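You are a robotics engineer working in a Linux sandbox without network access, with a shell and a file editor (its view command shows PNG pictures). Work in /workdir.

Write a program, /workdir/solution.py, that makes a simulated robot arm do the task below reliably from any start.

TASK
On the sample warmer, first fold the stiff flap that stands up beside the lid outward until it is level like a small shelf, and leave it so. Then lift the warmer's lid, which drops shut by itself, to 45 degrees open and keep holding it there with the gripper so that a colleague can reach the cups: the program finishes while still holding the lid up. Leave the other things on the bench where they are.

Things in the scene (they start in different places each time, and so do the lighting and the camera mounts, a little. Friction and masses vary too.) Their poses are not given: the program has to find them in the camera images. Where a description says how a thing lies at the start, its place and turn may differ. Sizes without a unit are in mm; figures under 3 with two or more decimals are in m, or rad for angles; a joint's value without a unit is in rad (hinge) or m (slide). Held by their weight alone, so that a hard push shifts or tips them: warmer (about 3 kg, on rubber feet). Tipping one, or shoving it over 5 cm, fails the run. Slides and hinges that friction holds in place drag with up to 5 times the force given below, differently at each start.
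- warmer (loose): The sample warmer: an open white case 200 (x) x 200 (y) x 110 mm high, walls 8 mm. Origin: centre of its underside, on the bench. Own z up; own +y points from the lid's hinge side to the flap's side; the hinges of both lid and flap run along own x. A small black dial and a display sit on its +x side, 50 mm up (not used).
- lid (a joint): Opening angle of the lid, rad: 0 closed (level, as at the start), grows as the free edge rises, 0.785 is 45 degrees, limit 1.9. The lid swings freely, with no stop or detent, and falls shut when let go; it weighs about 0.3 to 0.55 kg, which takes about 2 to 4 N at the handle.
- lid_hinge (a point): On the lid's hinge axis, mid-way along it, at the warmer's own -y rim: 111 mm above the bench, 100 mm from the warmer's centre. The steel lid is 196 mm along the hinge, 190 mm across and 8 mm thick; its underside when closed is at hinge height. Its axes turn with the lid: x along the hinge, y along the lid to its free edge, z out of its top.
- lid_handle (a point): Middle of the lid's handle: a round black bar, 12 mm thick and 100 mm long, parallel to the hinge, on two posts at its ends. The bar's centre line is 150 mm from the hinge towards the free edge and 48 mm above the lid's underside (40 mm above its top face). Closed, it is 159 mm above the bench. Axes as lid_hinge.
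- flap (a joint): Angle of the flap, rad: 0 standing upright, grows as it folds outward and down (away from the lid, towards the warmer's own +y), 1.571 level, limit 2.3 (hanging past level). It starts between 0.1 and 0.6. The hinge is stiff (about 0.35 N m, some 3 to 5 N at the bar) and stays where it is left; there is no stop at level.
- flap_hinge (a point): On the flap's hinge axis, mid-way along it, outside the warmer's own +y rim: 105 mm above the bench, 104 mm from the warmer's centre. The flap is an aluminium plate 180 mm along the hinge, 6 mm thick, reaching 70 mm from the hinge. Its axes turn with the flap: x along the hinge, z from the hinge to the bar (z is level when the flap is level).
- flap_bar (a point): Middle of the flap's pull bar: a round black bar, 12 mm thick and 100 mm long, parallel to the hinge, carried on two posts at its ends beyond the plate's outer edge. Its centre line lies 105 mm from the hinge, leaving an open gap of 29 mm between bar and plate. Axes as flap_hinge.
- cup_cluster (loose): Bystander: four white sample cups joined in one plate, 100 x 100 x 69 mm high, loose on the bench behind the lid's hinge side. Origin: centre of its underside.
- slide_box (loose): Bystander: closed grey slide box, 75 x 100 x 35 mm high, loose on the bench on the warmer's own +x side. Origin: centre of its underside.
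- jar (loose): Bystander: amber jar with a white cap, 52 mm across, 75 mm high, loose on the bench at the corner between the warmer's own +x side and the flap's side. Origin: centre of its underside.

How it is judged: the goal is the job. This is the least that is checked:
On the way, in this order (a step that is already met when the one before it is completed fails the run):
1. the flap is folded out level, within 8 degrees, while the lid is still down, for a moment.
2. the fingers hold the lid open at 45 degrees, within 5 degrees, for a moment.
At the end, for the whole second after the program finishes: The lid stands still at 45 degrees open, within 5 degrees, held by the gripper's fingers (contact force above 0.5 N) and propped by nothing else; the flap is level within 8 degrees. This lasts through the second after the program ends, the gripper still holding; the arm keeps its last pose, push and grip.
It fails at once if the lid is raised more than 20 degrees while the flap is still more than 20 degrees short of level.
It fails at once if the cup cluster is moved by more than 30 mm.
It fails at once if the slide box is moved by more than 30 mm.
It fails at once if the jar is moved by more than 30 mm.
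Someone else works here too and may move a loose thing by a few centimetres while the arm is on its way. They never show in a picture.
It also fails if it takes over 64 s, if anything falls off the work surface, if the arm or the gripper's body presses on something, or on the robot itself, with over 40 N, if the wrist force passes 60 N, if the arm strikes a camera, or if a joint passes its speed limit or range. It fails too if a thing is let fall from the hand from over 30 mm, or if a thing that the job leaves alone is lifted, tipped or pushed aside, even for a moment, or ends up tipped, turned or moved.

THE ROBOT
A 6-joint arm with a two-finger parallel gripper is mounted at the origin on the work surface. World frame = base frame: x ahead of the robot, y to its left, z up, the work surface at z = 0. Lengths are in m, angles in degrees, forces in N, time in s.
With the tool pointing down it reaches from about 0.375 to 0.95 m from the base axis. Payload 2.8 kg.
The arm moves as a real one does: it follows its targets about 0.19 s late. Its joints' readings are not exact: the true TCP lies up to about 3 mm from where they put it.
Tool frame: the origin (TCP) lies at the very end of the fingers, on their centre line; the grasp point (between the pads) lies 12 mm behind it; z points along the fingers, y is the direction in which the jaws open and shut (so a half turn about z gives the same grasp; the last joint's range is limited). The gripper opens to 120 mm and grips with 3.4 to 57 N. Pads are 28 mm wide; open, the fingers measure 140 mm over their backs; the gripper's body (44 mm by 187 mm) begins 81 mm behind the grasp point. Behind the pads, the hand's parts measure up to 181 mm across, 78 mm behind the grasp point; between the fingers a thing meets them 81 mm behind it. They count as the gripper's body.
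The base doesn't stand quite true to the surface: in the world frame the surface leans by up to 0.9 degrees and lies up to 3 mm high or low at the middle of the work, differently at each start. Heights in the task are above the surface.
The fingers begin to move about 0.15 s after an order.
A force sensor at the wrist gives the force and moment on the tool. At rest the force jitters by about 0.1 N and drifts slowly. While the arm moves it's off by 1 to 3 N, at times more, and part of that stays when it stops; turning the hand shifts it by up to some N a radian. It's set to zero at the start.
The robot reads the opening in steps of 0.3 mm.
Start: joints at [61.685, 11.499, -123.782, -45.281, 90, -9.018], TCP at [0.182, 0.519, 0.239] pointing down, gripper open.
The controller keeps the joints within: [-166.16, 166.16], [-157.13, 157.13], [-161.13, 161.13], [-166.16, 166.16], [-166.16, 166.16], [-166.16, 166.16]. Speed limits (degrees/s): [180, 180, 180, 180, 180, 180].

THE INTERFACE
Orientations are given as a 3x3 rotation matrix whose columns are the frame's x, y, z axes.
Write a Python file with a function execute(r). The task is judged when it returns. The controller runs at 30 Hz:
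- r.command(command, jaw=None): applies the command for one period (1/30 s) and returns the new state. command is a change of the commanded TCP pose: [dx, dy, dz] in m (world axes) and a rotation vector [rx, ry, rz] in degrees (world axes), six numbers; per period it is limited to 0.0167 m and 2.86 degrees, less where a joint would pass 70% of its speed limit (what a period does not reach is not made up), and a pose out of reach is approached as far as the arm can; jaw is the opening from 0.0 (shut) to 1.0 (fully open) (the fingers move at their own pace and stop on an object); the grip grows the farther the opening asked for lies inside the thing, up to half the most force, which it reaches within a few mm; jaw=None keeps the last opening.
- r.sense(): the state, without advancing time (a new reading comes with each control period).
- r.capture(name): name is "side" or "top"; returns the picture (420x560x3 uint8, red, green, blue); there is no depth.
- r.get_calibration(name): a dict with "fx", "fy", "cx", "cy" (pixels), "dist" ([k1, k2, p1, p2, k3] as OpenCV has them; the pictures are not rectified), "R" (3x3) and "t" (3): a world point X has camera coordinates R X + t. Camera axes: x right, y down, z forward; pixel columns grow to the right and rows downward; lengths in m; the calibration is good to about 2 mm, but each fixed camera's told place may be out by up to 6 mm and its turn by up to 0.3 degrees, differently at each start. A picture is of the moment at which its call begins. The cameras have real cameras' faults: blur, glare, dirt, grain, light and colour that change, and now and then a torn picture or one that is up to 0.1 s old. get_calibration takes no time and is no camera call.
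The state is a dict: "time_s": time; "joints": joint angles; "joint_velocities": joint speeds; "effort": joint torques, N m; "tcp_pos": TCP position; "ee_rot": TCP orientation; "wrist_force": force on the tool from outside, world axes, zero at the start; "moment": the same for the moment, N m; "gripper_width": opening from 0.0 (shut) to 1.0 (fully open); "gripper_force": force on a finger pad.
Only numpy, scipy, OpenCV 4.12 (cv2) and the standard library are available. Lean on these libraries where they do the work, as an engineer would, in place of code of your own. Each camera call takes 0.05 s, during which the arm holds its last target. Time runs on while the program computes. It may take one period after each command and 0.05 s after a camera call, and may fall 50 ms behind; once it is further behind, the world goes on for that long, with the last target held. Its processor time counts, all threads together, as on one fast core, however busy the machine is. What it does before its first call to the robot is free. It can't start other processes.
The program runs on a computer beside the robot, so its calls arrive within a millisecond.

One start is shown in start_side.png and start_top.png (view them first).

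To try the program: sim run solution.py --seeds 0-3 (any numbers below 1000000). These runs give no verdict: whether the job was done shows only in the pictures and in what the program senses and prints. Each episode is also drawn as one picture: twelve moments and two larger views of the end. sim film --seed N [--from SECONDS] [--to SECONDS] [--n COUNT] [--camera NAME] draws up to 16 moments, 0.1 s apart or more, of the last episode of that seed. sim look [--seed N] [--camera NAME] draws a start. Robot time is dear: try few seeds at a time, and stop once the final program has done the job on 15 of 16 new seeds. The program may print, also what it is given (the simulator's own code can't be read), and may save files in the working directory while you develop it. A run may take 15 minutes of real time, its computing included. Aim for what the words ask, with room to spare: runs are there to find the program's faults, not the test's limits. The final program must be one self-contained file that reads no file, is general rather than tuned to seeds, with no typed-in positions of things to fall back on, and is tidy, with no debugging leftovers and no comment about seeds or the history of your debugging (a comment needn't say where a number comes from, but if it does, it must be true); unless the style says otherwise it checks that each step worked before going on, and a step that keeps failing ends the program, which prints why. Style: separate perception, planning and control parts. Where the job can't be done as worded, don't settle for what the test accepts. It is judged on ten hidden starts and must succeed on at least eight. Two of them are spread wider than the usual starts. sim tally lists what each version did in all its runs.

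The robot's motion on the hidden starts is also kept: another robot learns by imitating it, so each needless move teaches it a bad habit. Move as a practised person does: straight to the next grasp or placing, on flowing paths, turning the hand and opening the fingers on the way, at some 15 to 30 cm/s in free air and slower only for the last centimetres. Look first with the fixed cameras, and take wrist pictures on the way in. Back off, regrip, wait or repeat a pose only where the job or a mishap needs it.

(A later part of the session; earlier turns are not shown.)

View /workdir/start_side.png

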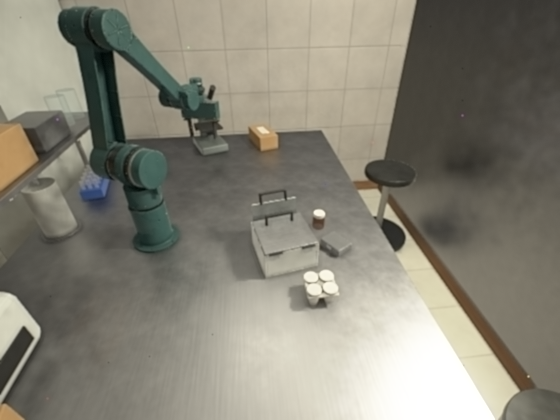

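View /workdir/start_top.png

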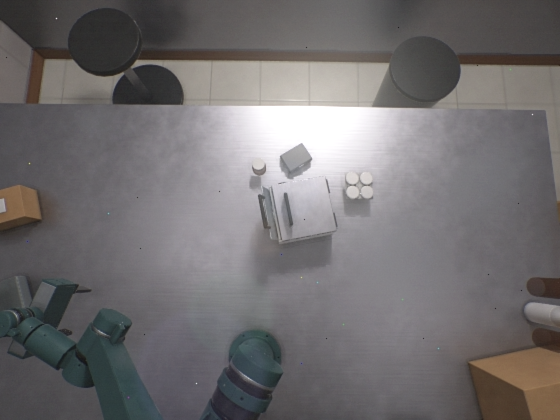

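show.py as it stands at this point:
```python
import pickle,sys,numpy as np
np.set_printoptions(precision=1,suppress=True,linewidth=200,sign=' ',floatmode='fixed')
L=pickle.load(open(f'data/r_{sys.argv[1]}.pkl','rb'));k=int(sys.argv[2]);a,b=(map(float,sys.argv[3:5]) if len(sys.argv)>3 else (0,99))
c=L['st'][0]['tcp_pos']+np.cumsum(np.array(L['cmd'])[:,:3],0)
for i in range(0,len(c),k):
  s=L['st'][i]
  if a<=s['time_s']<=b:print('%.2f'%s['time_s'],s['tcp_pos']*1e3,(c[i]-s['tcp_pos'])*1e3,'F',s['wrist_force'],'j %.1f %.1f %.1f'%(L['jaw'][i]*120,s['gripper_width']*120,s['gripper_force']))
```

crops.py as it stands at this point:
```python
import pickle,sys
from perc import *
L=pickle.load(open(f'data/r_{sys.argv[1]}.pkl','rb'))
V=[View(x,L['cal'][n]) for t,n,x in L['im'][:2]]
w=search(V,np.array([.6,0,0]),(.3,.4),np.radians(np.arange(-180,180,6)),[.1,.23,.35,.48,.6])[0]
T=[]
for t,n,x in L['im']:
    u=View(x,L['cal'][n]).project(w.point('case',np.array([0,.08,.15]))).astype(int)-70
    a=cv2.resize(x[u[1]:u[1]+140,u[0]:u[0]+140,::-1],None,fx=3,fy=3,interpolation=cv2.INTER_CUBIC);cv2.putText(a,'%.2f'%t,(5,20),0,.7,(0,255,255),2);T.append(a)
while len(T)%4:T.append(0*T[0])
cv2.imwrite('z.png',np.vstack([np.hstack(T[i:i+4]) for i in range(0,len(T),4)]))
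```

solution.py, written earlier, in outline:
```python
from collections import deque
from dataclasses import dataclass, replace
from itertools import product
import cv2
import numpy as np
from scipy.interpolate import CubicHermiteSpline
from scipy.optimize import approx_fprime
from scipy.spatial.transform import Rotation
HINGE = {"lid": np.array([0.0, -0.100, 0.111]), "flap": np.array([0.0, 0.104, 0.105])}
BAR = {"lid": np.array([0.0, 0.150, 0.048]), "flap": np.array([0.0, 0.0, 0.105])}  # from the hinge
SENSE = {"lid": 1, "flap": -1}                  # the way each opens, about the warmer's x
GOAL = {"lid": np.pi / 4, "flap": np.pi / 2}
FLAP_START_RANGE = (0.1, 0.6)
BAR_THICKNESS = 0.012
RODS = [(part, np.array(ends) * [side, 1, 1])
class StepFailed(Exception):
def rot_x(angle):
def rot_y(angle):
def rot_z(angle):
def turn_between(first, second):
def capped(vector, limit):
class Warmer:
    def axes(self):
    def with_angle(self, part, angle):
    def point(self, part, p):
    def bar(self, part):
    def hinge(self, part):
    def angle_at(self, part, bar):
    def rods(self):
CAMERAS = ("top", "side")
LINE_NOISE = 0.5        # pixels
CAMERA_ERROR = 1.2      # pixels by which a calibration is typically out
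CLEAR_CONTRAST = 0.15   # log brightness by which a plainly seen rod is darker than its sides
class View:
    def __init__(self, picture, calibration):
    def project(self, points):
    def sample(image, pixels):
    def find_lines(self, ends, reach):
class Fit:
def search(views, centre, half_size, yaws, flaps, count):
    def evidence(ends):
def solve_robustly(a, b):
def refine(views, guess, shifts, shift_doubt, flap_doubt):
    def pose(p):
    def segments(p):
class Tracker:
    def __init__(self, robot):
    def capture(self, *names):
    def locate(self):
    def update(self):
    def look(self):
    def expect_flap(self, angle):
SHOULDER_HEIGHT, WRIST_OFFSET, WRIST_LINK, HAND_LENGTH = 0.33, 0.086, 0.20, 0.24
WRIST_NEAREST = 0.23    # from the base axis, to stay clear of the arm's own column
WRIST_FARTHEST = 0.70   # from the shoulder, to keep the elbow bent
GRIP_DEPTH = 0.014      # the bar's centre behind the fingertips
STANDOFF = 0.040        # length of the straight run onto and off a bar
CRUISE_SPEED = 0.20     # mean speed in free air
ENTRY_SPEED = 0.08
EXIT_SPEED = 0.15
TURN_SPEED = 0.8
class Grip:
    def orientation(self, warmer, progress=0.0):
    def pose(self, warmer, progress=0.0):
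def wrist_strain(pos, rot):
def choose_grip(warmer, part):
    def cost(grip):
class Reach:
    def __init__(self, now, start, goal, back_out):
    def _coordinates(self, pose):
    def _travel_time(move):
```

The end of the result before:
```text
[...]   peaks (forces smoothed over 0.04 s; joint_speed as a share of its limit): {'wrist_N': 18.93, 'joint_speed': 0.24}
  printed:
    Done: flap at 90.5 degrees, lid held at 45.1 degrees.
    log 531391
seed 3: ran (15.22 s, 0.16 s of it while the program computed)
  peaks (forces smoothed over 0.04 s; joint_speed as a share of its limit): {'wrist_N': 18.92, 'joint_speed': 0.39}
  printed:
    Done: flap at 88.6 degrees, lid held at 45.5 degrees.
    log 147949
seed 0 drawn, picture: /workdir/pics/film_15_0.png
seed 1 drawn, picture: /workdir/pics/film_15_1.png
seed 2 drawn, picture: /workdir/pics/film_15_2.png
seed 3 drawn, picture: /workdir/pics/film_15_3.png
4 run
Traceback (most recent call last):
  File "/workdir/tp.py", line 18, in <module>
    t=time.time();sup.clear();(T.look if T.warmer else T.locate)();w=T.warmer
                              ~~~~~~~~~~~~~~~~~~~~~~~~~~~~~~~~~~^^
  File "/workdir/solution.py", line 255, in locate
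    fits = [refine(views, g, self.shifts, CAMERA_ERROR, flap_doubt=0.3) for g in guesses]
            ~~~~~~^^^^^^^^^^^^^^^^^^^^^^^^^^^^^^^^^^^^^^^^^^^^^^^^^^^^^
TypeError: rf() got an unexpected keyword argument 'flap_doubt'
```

```bash
cd /workdir; python3 show.py 443531 3 2.3 14; python3 crops.py 531391
```

View /workdir/z.png

```text
2.35 [ 447.0  210.7  249.3] [ 12.3 -12.7 -15.0] F [-0.4  0.5  1.1] j 46.0 46.0 0.0
2.45 [ 454.6  203.8  243.2] [  5.3  -6.8 -16.6] F [-0.6 -1.3  0.5] j 46.0 46.0 0.0
2.55 [ 460.5  201.0  237.9] [ -0.4  -4.6 -18.7] F [-0.5  0.3 -0.6] j 46.0 46.0 0.0
2.65 [ 463.2  199.8  231.5] [ -3.0  -4.0 -19.0] F [ 0.2  0.5  1.5] j 46.0 46.0 0.0
2.75 [ 461.9  198.5  222.4] [ -1.5  -3.1 -15.7] F [-0.8 -0.3  1.2] j 46.0 46.0 0.0
2.85 [ 461.8  197.8  215.6] [ -1.3  -2.8 -14.0] F [-0.0 -0.0  0.2] j 46.0 46.0 0.0
2.95 [ 461.7  197.2  209.6] [ -1.1  -2.5 -12.3] F [-1.5 -0.2  0.2] j 46.0 46.0 0.0
3.05 [ 461.6  196.6  204.6] [ -1.0  -2.2 -10.5] F [-0.6 -0.8 -0.5] j 46.0 46.0 0.0
3.15 [ 461.6  196.3  200.6] [-1.0 -2.0 -8.8] F [-0.3  0.2  0.5] j 46.0 46.0 0.0
3.25 [ 461.6  196.0  197.6] [-0.9 -1.8 -6.9] F [-0.1  0.6 -0.5] j 46.0 46.0 0.0
3.45 [ 461.6  195.7  194.7] [-0.9 -1.6 -4.2] F [-0.7  0.4  0.3] j 40.2 46.0 0.0
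3.55 [ 461.6  195.7  194.5] [-1.0 -1.6 -4.0] F [-0.4  0.3  0.2] j 34.7 46.0 0.0
3.65 [ 461.6  195.7  194.4] [-1.0 -1.6 -3.9] F [-0.5  0.2 -0.0] j 29.2 39.7 0.0
3.75 [ 461.6  195.7  194.3] [-0.9 -1.6 -3.8] F [-0.2  0.2  0.1] j 23.7 33.7 0.0
3.85 [ 461.5  195.7  194.3] [-0.9 -1.5 -3.8] F [-0.4  0.4  0.1] j 18.2 28.2 0.0
3.95 [ 461.5  195.7  194.2] [-0.9 -1.5 -3.7] F [-0.5  0.1  0.0] j 12.7 22.4 0.0
4.05 [ 462.0  194.0  194.3] [-0.9 -1.7 -3.7] F [ 0.0 -3.3  0.7] j 7.2 17.0 1.9
4.15 [ 462.7  191.5  194.4] [-1.0 -1.3 -3.6] F [-1.2 -8.9  4.5] j 1.7 11.8 12.3
4.25 [ 462.7  191.5  194.4] [-1.4 -0.6 -3.5] F [-5.5 -3.0  8.1] j 0.0 11.5 28.5
4.35 [ 462.8  191.5  194.4] [-2.3  1.5 -3.5] F [-6.1 -2.1  8.5] j 0.0 11.5 28.5
4.45 [ 462.7  191.4  194.4] [-3.4  5.0 -3.8] F [-5.4 -0.6  7.3] j 0.0 11.5 28.5
4.55 [ 462.5  191.2  194.5] [-4.4  9.9 -5.0] F [ 5.6 -3.3 -1.0] j 0.0 11.5 28.5
4.65 [ 461.7  193.0  194.2] [-4.7 14.1 -6.7] F [ 7.4 -7.8  2.6] j 0.0 11.5 28.5
4.75 [ 460.8  197.3  193.2] [-5.3 16.4 -8.5] F [ 1.2 -8.8  7.9] j 0.0 11.5 28.5
4.85 [ 459.7  203.0  191.6] [ -6.0  18.0 -10.2] F [ -5.5 -10.1  15.3] j 0.0 11.5 28.5
4.95 [ 458.1  210.1  188.8] [ -6.6  18.4 -11.5] F [ -4.4 -10.8  11.0] j 0.0 11.5 28.6
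5.05 [ 456.2  217.4  185.2] [ -6.9  18.4 -13.1] F [-5.7 -9.2 13.3] j 0.0 11.5 28.5
5.15 [ 454.3  225.2  180.8] [ -7.0  17.6 -15.0] F [-3.1 -8.3 12.7] j 0.0 11.5 28.5
5.25 [ 452.4  232.9  175.5] [ -6.8  16.4 -16.6] F [-3.0 -6.3 11.1] j 0.0 11.5 28.5
5.35 [ 450.5  240.1  169.2] [ -6.6  15.0 -18.0] F [-2.2 -8.1 10.9] j 0.0 11.5 28.5
5.45 [ 448.9  246.7  162.1] [ -6.2  13.1 -19.1] F [-1.5 -5.3 11.5] j 0.0 11.5 28.5
5.55 [ 447.4  252.5  154.4] [ -5.8  11.3 -19.7] F [-1.0 -5.1 13.1] j 0.0 11.5 28.5
5.65 [ 446.0  257.4  146.2] [ -5.2   9.5 -19.8] F [-1.2 -3.9 11.4] j 0.0 11.5 28.5
5.75 [ 445.0  261.5  137.9] [ -4.7   7.7 -19.5] F [-1.8 -1.6 10.8] j 0.0 11.5 28.5
5.85 [ 444.1  264.6  129.6] [ -4.2   5.9 -18.7] F [-2.3 -3.0 11.3] j 0.0 11.5 28.5
5.95 [ 443.5  266.8  121.7] [ -3.9   4.6 -17.5] F [-3.2 -2.6 10.6] j 0.0 11.5 28.5
6.05 [ 443.1  268.3  114.4] [ -3.6   3.4 -16.0] F [-1.9 -3.2 12.8] j 0.0 11.5 28.5
6.15 [ 442.7  269.1  107.8] [ -3.3   2.7 -14.2] F [-1.9 -1.7 11.5] j 0.0 11.5 28.5
6.25 [ 442.6  269.6  102.2] [ -3.2   2.0 -12.1] F [-2.4 -0.9 12.7] j 0.0 11.5 28.5
6.35 [ 442.5  269.7   97.8] [-3.0  1.8 -9.8] F [-2.2 -2.5 10.4] j 0.0 11.5 28.5
6.45 [ 442.4  269.6   94.6] [-3.0  1.8 -7.2] F [-1.7 -2.1 11.1] j 0.0 11.5 28.5
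6.55 [ 442.4  269.6   92.8] [-3.0  1.9 -5.2] F [-2.0 -1.4 11.9] j 0.0 11.5 28.5
6.65 [ 442.5  269.5   92.4] [-3.1  2.0 -4.4] F [-2.2 -2.0 11.8] j 0.0 11.5 28.5
6.85 [ 442.4  269.5   92.3] [-3.1  2.0 -4.4] F [-2.1 -1.9 11.7] j 46.0 11.5 28.5
6.95 [ 441.0  270.4   90.6] [-1.6  1.1 -2.6] F [-2.0  2.2 -0.8] j 46.0 17.6 0.0
7.05 [ 439.8  269.9   89.8] [-0.5  2.0 -1.4] F [ 0.0  0.5 -0.4] j 46.0 39.7 0.0
7.15 [ 439.8  271.1   90.2] [-1.0  2.9  0.8] F [-0.7  0.9  0.4] j 46.0 45.2 0.0
7.25 [ 438.9  272.4   90.1] [-1.1  5.4  5.4] F [-0.4 -0.0  0.2] j 46.0 46.0 0.0
7.35 [ 437.3  275.0   92.2] [-0.8  8.5 10.1] F [-2.1 -0.6  0.0] j 46.0 46.0 0.0
7.45 [ 437.3  280.4   99.1] [-2.6 10.5 12.0] F [ 0.2  0.3  1.5] j 46.0 46.0 0.0
7.55 [ 436.3  287.0  107.3] [-3.6 12.3 14.8] F [-1.1 -0.8  0.2] j 46.0 46.0 0.0
7.65 [ 434.4  294.5  116.5] [-1.6  4.6 17.2] F [-1.3 -0.4  0.3] j 46.0 46.0 0.0
7.75 [ 433.8  299.1  127.7] [ 1.6 -9.9 17.6] F [-1.4 -0.4  1.4] j 46.0 46.0 0.0
7.85 [ 435.7  300.3  141.4] [  4.2 -28.4  14.7] F [-2.2  4.3  0.6] j 46.0 46.0 0.0
7.95 [ 437.8  288.6  152.5] [  7.8 -39.2  13.5] F [ 0.4  1.9  0.9] j 46.0 46.0 0.0
8.05 [ 442.7  270.6  163.2] [  9.4 -46.4  11.2] F [-2.1  2.8 -1.3] j 46.0 46.0 0.0
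8.25 [ 453.8  228.4  179.1] [  8.3 -43.3   3.5] F [-2.8  1.2  0.0] j 46.0 46.0 0.0
8.35 [ 459.2  208.4  184.0] [ 10.6 -53.7   1.2] F [-2.8  2.8  0.0] j 46.0 46.0 0.0
8.45 [ 467.1  180.9  188.3] [  6.3 -39.7  -5.8] F [ 1.1 -0.3  0.2] j 46.0 46.0 0.0
8.55 [ 472.4  160.3  188.8] [  2.4 -24.4 -12.6] F [-0.9  0.3  0.4] j 46.0 46.0 0.0
8.65 [ 475.9  148.4  188.1] [ -0.4 -15.5 -18.8] F [-1.4 -0.3  0.8] j 46.0 46.0 0.0
8.75 [ 478.2  142.4  184.0] [ -2.1 -12.2 -20.8] F [ 0.1 -0.3  0.3] j 46.0 46.0 0.0
8.85 [ 479.1  138.6  177.5] [ -2.4 -10.7 -20.0] F [-0.2 -0.6  0.6] j 46.0 46.0 0.0
8.95 [ 479.2  134.7  170.0] [ -2.0  -8.9 -17.2] F [-1.1  0.2 -0.4] j 46.0 46.0 0.0
9.05 [ 478.7  131.0  162.5] [ -1.1  -6.9 -13.7] F [ 0.4  0.0 -0.6] j 46.0 46.0 0.0
9.15 [ 478.8  128.1  156.9] [ -0.8  -5.4 -11.2] F [-0.5  0.3  0.8] j 46.0 46.0 0.0
9.25 [ 479.0  125.9  152.6] [-0.8 -4.2 -9.1] F [ 0.1  0.5  0.6] j 46.0 46.0 0.0
9.35 [ 479.1  124.3  149.4] [-0.8 -3.1 -7.1] F [-0.8 -0.3  0.2] j 46.0 46.0 0.0
9.55 [ 479.3  122.9  146.3] [-0.9 -1.8 -4.3] F [-0.3  0.5  0.3] j 40.2 46.0 0.0
9.65 [ 479.3  122.7  146.0] [-1.0 -1.7 -4.0] F [-0.4  0.1  0.3] j 34.7 46.0 0.0
9.75 [ 479.4  122.7  146.0] [-1.0 -1.6 -3.9] F [-0.4  0.3  0.6] j 29.2 39.7 0.0
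9.85 [ 479.3  122.7  145.9] [-0.9 -1.6 -3.8] F [-0.6  0.3  0.5] j 23.7 33.7 0.0
9.95 [ 479.3  122.6  145.8] [-0.9 -1.5 -3.8] F [-0.7  0.3  0.3] j 18.2 28.2 0.0
10.05 [ 479.3  122.6  145.8] [-0.9 -1.5 -3.7] F [-0.5  0.5  0.5] j 12.7 22.4 0.0
10.15 [ 479.8  120.9  146.5] [-1.0 -1.4 -3.7] F [-1.4 -5.4  4.5] j 7.2 17.0 2.8
10.25 [ 480.4  118.6  147.5] [-1.2 -1.2 -3.7] F [-6.0 -8.9 12.9] j 1.7 11.8 14.0
10.35 [ 480.5  118.5  147.4] [-1.7 -1.5 -2.8] F [-11.1  -1.8  17.9] j 0.0 11.5 28.4
10.45 [ 480.5  118.5  147.4] [-2.4 -1.8 -0.5] F [-11.9   2.0  21.4] j 0.0 11.5 28.4
10.55 [ 480.2  118.6  147.5] [-2.3 -2.7  3.0] F [ 2.4 -0.6  0.5] j 0.0 11.5 28.4
10.65 [ 480.4  117.9  150.2] [-1.9 -3.5  5.0] F [ 5.9 -0.9 -2.7] j 0.0 11.5 28.4
10.75 [ 480.8  116.6  154.7] [-1.5 -4.2  5.9] F [ 6.3 -0.8 -3.6] j 0.0 11.5 28.4
10.85 [ 481.2  115.1  159.3] [-0.9 -5.1  7.2] F [ 5.0  0.4 -2.1] j 0.0 11.5 28.4
10.95 [ 481.7  113.2  164.7] [-0.4 -6.2  8.5] F [ 7.4  0.9 -1.6] j 0.0 11.5 28.4
11.05 [ 482.3  110.8  170.7] [ 0.3 -7.2  9.3] F [ 7.8  0.8 -1.3] j 0.0 11.5 28.4
11.15 [ 481.6  108.2  176.0] [ 2.7 -8.7 11.1] F [ 8.7  2.9 -2.2] j 0.0 11.5 28.4
11.25 [ 481.8  105.0  181.9] [  4.2 -10.1  12.3] F [ 6.6  3.9  0.0] j 0.0 11.5 28.4
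11.35 [ 482.8  101.3  188.5] [  4.8 -11.6  12.8] F [ 4.2  5.8  0.2] j 0.0 11.5 28.4
11.45 [ 484.0   97.1  195.2] [  5.3 -12.9  12.8] F [ 1.9  3.9  0.3] j 0.0 11.5 28.4
11.55 [ 485.2   92.4  201.8] [  5.5 -14.0  12.4] F [-0.4  4.3  3.4] j 0.0 11.5 28.4
11.65 [ 486.6   87.3  208.2] [  5.6 -14.7  11.8] F [-2.0  4.5  3.6] j 0.0 11.5 28.4
11.75 [ 488.1   81.9  214.3] [  5.5 -14.9  10.8] F [-2.3  4.9  4.9] j 0.0 11.5 28.4
11.85 [ 489.5   76.3  219.9] [  5.4 -14.6   9.8] F [-4.1  5.7  6.4] j 0.0 11.5 28.4
11.95 [ 491.0   70.7  224.9] [  5.1 -13.8   8.7] F [-2.3  4.9  5.9] j 0.0 11.5 28.4
12.05 [ 492.3   65.4  229.2] [  4.8 -12.6   7.3] F [-1.2  4.6  3.8] j 0.0 11.5 28.4
12.15 [ 493.5   60.7  232.8] [  4.3 -11.0   5.9] F [-1.5  4.5  2.6] j 0.0 11.5 28.4
12.25 [ 494.5   56.7  235.5] [ 3.9 -9.1  4.6] F [-1.3  4.6  2.8] j 0.0 11.5 28.4
12.35 [ 495.5   52.9  237.9] [ 3.2 -6.2  2.8] F [ 0.2  3.0 -0.2] j 0.0 11.5 28.4
12.45 [ 496.2   49.9  239.6] [ 2.4 -3.1  1.0] F [ 0.3  2.0 -3.4] j 0.0 11.5 28.4
12.55 [ 496.7   48.2  240.6] [ 1.8 -1.2 -0.2] F [ 0.8  0.5 -6.3] j 0.0 11.5 28.5
```

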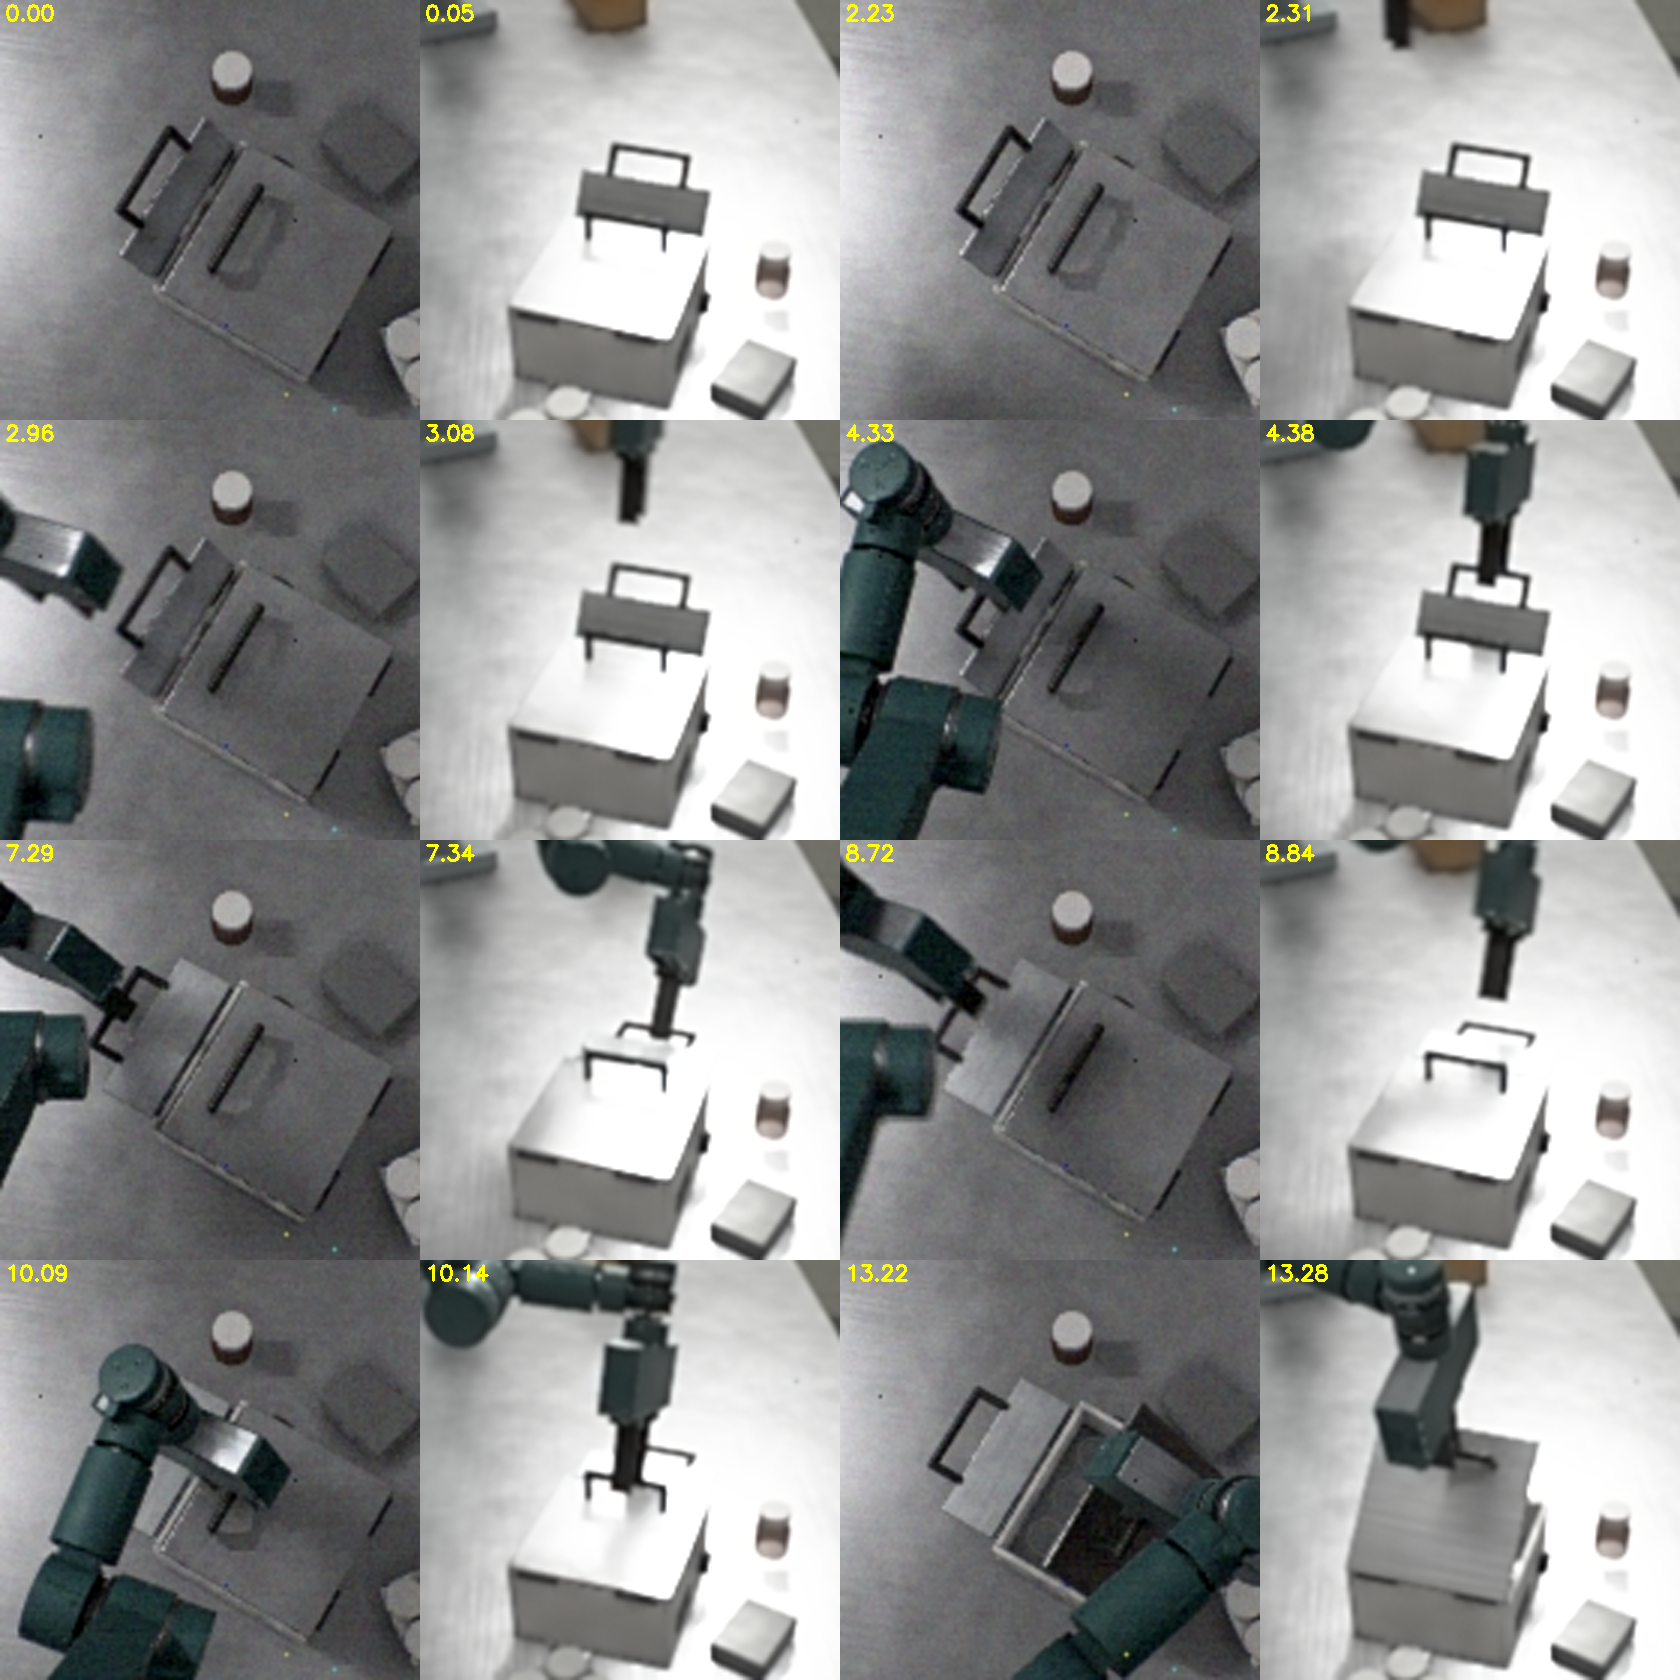

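```bash
cd /workdir; cat > audit.py <<'E'
import pickle,glob,sys,os
from solution import *
np.set_printoptions(precision=1,suppress=True,linewidth=220,floatmode='fixed',sign=' ')
fs=[f'data/r_{t}.pkl' for t in sys.argv[1:]]
tiles=[]
for f in fs:
  L=pickle.load(open(f,'rb'));S=L['st'];t=np.array([s['time_s'] for s in S]);P=np.array([s['tcp_pos'] for s in S]);F=np.array([s['wrist_force'] for s in S]);G=np.array([s['gripper_force'] for s in S])
  C=np.cumsum(np.array(L['cmd'])[:,:3],0);i=np.argmax(G>.1)-3
  class Fk:
    ims=[x[2] for x in L['im']]
    def capture(s,n):return s.ims.pop(0)
    def get_calibration(s,n):return L['cal'][n]
  T=Tracker(Fk());T.locate();W=[T.warmer];g=np.flatnonzero(np.diff((G>10)*1))
  for k in range(2,len(L['im'])-2,2):
    if L['im'][k][0]>t[g[0]]:T.expect_flap(np.pi/2)
    W.append(T.look())
  w=W[-1];T.capture(*CAMERAS);V=[T.views[c] for c in CAMERAS];sh=T.shifts.reshape(2,2)
  def edge(w,part,segs):
    tot=0
    for v,s in zip(V,sh):
      for a,b in segs:
        p=v.project(w.point(part,np.linspace(a,b,24)))+s;d=p[-1]-p[0];n=d[::-1]*[-1,1]/np.linalg.norm(d)
        e=np.clip(v.sample(v.shade,(p+n*.8)[None])-v.sample(v.shade,(p-n*.8)[None]),-.4,.4).reshape(4,6).mean(1);tot+=abs(e).sum()
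    return tot
  A=np.arange(30,60,.25);x=.098
  lid=A[np.argmax([edge(w.with_angle('lid',np.radians(a)),'lid',[((-x,.19,.008),(x,.19,.008)),((-x,.05,.006),(-x,.19,.006)),((x,.05,.006),(x,.19,.006))]) for a in A])]
  B=np.arange(70,110,.25)
  w0=W[0];Fl=F@w.axes;seg=slice(g[0],g[1]);pl=(P-w.origin)@w.axes
  tip=-Fl[:,1]*(pl[:,2]+.012)+Fl[:,2]*(pl[:,1]-.095)
  print(f[7:13],w0.origin[:2]*1e3,np.degrees([w0.yaw,w0.flap]),'t0',(P[0]-HOME_TCP)*1e3,'base',(P[i]-C[i]-HOME_TCP)*1e3,'lid(img)',lid,'flap',np.degrees([q.flap for q in W[-3:]]),'drag %.1f tip %.2f'%(F[g[1]-15:g[1]-5,2].mean(),np.convolve(tip[seg],np.ones(3)/3).max()),'Fend',Fl[-1])
  print('      moves',' '.join('%.1fs(%.0f %.0f %.1f)'%(L['im'][2*k+2][0],*((q.origin-w0.origin)@w0.axes*1e3)[:2],np.degrees(q.yaw-w0.yaw)) for k,q in enumerate(W[1:])),'touch-vision %.1f'%(1e3*(P[g[-1]+1]-w.bar('lid'))@-S[g[-1]]['ee_rot'][:,1]))
  for v,(_,_,im),s in zip(V,L['im'][-2:],sh):
    u=v.project(w.point('case',np.array([0,.05,.14]))).astype(int)-60
    I=cv2.resize(im[u[1]:u[1]+120,u[0]:u[0]+120,::-1],None,fx=4,fy=4,interpolation=cv2.INTER_CUBIC)
    q=replace(w,lid=np.pi/4,flap=np.pi/2)
    for part,pts in(('lid',[(-x,.19,.008),(x,.19,.008),(-.05,.15,.048),(.05,.15,.048)]),('flap',[(-.05,0,.105),(.05,0,.105),(-.09,0,.07),(.09,0,.07)])):
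      for c in (v.project(q.point(part,np.array(pts)))+s-u+.5)*4:cv2.circle(I,tuple(c.astype(int).tolist()),3,(0,255,0),-1)
    cv2.putText(I,f[7:13],(5,20),0,.6,(0,255,255),2);tiles.append(I)
while len(tiles)%4:tiles.append(0*I)
cv2.imwrite('z.png',np.vstack([np.hstack(tiles[i:i+4]) for i in range(0,len(tiles),4)]))
E
python3 audit.py 146548 443531 531391 147949; python3 show.py 443531 2 0 1.2;python3 -c "
import pickle
for t in '146548 443531 531391 147949'.split():
  s=pickle.load(open(f'data/r_{t}.pkl','rb'))['st']
  for k in (0,1):print(s[k]['time_s'],s[k]['joints'],s[k]['effort'],s[k]['joint_velocities'])"
```

View /workdir/z.png

```text
146548 [518.1 -43.6] [ 13.0  30.8] t0 [-0.8 -1.0 -1.5] base [-0.2  0.1 -0.5] lid(img) 47.75 flap [ 89.2  89.6  89.6] drag 10.6 tip 2.35 Fend [-6.6  0.6 -6.1]
      moves 1.6s(-0 -0 -0.2) 2.4s(0 0 -0.1) 3.8s(0 0 -0.1) 6.8s(0 0 -0.0) 8.2s(0 0 -0.1) 9.5s(0 0 0.1) touch-vision -1.4
443531 [ 490.0   78.7] [ 13.6   9.2] t0 [-1.1 -1.4 -4.2] base [-0.2  0.1 -0.4] lid(img) 46.75 flap [ 90.3  90.6  91.0] drag 11.3 tip 2.38 Fend [ 0.9  0.3 -6.3]
      moves 1.2s(-0 0 -0.0) 2.0s(1 0 0.4) 3.3s(0 0 -0.1) 6.7s(0 1 0.3) 8.1s(0 1 0.2) 9.4s(-0 1 0.5) touch-vision -4.5
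531391 [ 457.5 -147.3] [-21.6  33.3] t0 [-1.1 -1.4 -4.2] base [-0.2  0.1 -0.4] lid(img) 44.5 flap [ 89.9  89.8  90.5] drag 12.0 tip 2.16 Fend [-2.8  3.8  0.4]
      moves 2.2s(-0 -0 -0.0) 3.0s(-0 0 0.0) 4.3s(-1 0 -0.4) 7.3s(-1 0 -0.2) 8.7s(-0 -0 0.0) 10.1s(-2 -0 -0.7) touch-vision -0.6
147949 [ 451.6 -259.0] [ 12.9  14.0] t0 [-2.3 -3.8 -4.5] base [-0.2  0.1 -0.5] lid(img) 36.75 flap [ 88.8  89.0  89.0] drag 6.7 tip 1.18 Fend [-6.8  6.0  4.6]
      moves 2.6s(0 0 -0.0) 3.3s(0 0 -0.1) 4.7s(0 0 -0.1) 7.9s(0 0 0.5) 9.4s(-0 0 0.1) 10.7s(1 1 0.3) touch-vision 1.9
0.00 [ 180.9  517.6  234.8] [ 0.0  0.0  0.0] F [ 0.0  0.0  0.0] j 120.0 120.0 0.0
0.32 [ 180.9  517.6  234.9] [ 0.8 -0.9  0.1] F [-0.1  0.1  0.1] j 46.0 120.0 0.0
0.38 [ 180.9  517.6  234.9] [ 3.1 -3.5  0.5] F [-0.1  0.1 -0.0] j 46.0 120.0 0.0
0.45 [ 180.9  517.6  234.9] [ 6.7 -7.7  1.2] F [-0.6  0.4  0.2] j 46.0 113.7 0.0
0.52 [ 182.7  516.8  235.9] [  9.9 -12.6   1.0] F [-1.2  0.8 -0.2] j 46.0 98.1 0.0
0.58 [ 186.9  515.8  239.6] [ 11.9 -18.6  -1.6] F [ 0.2  3.0  1.5] j 46.0 79.7 0.0
0.65 [ 191.5  510.7  241.0] [ 14.7 -21.9  -1.7] F [-0.3  0.7 -1.2] j 46.0 61.0 0.0
0.72 [ 197.0  503.7  241.7] [ 17.4 -24.3  -1.1] F [ 0.3  0.2 -1.9] j 46.0 49.8 0.0
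0.78 [ 204.1  496.1  243.3] [ 19.6 -27.2  -1.2] F [-0.2  0.4 -1.3] j 46.0 46.9 0.0
0.85 [ 212.1  487.4  245.0] [ 21.6 -30.0  -1.4] F [-1.3 -0.3 -0.6] j 46.0 46.3 0.0
0.92 [ 220.8  477.5  246.4] [ 23.7 -32.3  -1.2] F [-1.5  0.6 -1.0] j 46.0 46.0 0.0
0.98 [ 230.3  466.7  247.9] [ 25.5 -34.5  -1.2] F [ 0.5 -0.2 -0.1] j 46.0 46.0 0.0
1.05 [ 240.7  455.2  249.6] [ 27.0 -36.4  -1.3] F [-2.1 -0.0  2.0] j 46.0 46.0 0.0
1.12 [ 251.6  442.8  251.2] [ 28.3 -38.1  -1.3] F [-1.9 -0.5 -0.6] j 46.0 46.0 0.0
1.18 [ 263.2  429.8  252.9] [ 29.4 -39.4  -1.5] F [-2.4 -0.3 -1.1] j 46.0 46.0 0.0
0.0 [  61.68444576   11.50233003 -123.79344697  -45.01530841   90.00141325
   -9.02174743] [-9.31480363e-02 -4.07182601e+01  2.35684698e+01 -3.88031901e+00
 -1.47332308e-03  1.36905609e-02] [ 0.01880209 -0.06761817 -0.05544827 -0.11514162 -0.16756146  0.01172874]
0.2833 [  61.68393956   11.49889705 -123.78362202  -45.01477886   90.00106131
   -9.01796005] [-1.62457291e-01 -4.08270678e+01  2.35875458e+01 -3.87531270e+00
  1.43890087e-02 -1.54346741e-02] [-0.00803575 -0.0947631   0.21029229 -0.10105331 -0.04430317  0.01503551]
0.0 [  61.68858023   11.77620379 -123.79934856  -45.0150422    90.00147945
   -9.01753252] [ -0.28645833 -22.91909828  23.71284282  -3.88129625   0.03003638
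   0.03181372] [ 0.02913364  0.03491596 -0.16200099  0.0903736   0.20418286  0.12268251]
0.2833 [  61.68834973   11.77506427 -123.79857909  -45.01582479   90.00263128
   -9.01861916] [-3.06488525e-01 -2.29798716e+01  2.42394466e+01 -3.86224045e+00
  5.52780768e-02  1.47223469e-02] [-0.11156122  0.03712953 -0.01483801  0.21678946 -0.06175031  0.09290926]
0.0 [  61.68475126   11.78115487 -123.7990109   -45.01434631   89.9974443
   -9.01627758] [-1.47671030e-02 -2.33643619e+01  2.34579534e+01 -3.87483776e+00
 -4.63365367e-03 -2.45041190e-02] [ 0.00386596 -0.07118245  0.02699483 -0.00752541  0.10276005 -0.09342771]
0.325 [  61.68397834   11.77944773 -123.79889284  -45.01452556   90.001705
   -9.01777283] [-2.04406240e-02 -2.34020754e+01  2.41617839e+01 -3.80295492e+00
  4.30059246e-03 -1.10525593e-02] [-0.0578593  -0.0779545   0.0142246   0.04838199 -0.05655662 -0.02570693]
0.0 [  61.67843529   11.51425265 -124.1546171   -45.01682805   89.99816618
   -9.01836927] [ 3.22337798e-01 -4.16044393e+01  1.50773983e+01 -3.78352105e+00
  3.40400675e-02 -4.83814127e-03] [-0.09972932  0.08242977 -0.02110076  0.09466554 -0.0448495  -0.0839508 ]
0.2917 [  61.6786708    11.51156798 -124.14954212  -45.02192913   89.99499571
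   -9.01805688] [ 2.91253196e-01 -4.23974505e+01  1.50591975e+01 -3.77357297e+00
 -3.86746242e-02 -8.16439490e-03] [-0.07335971  0.0666826  -0.08299204  0.12614685  0.07725013  0.08657641]
```

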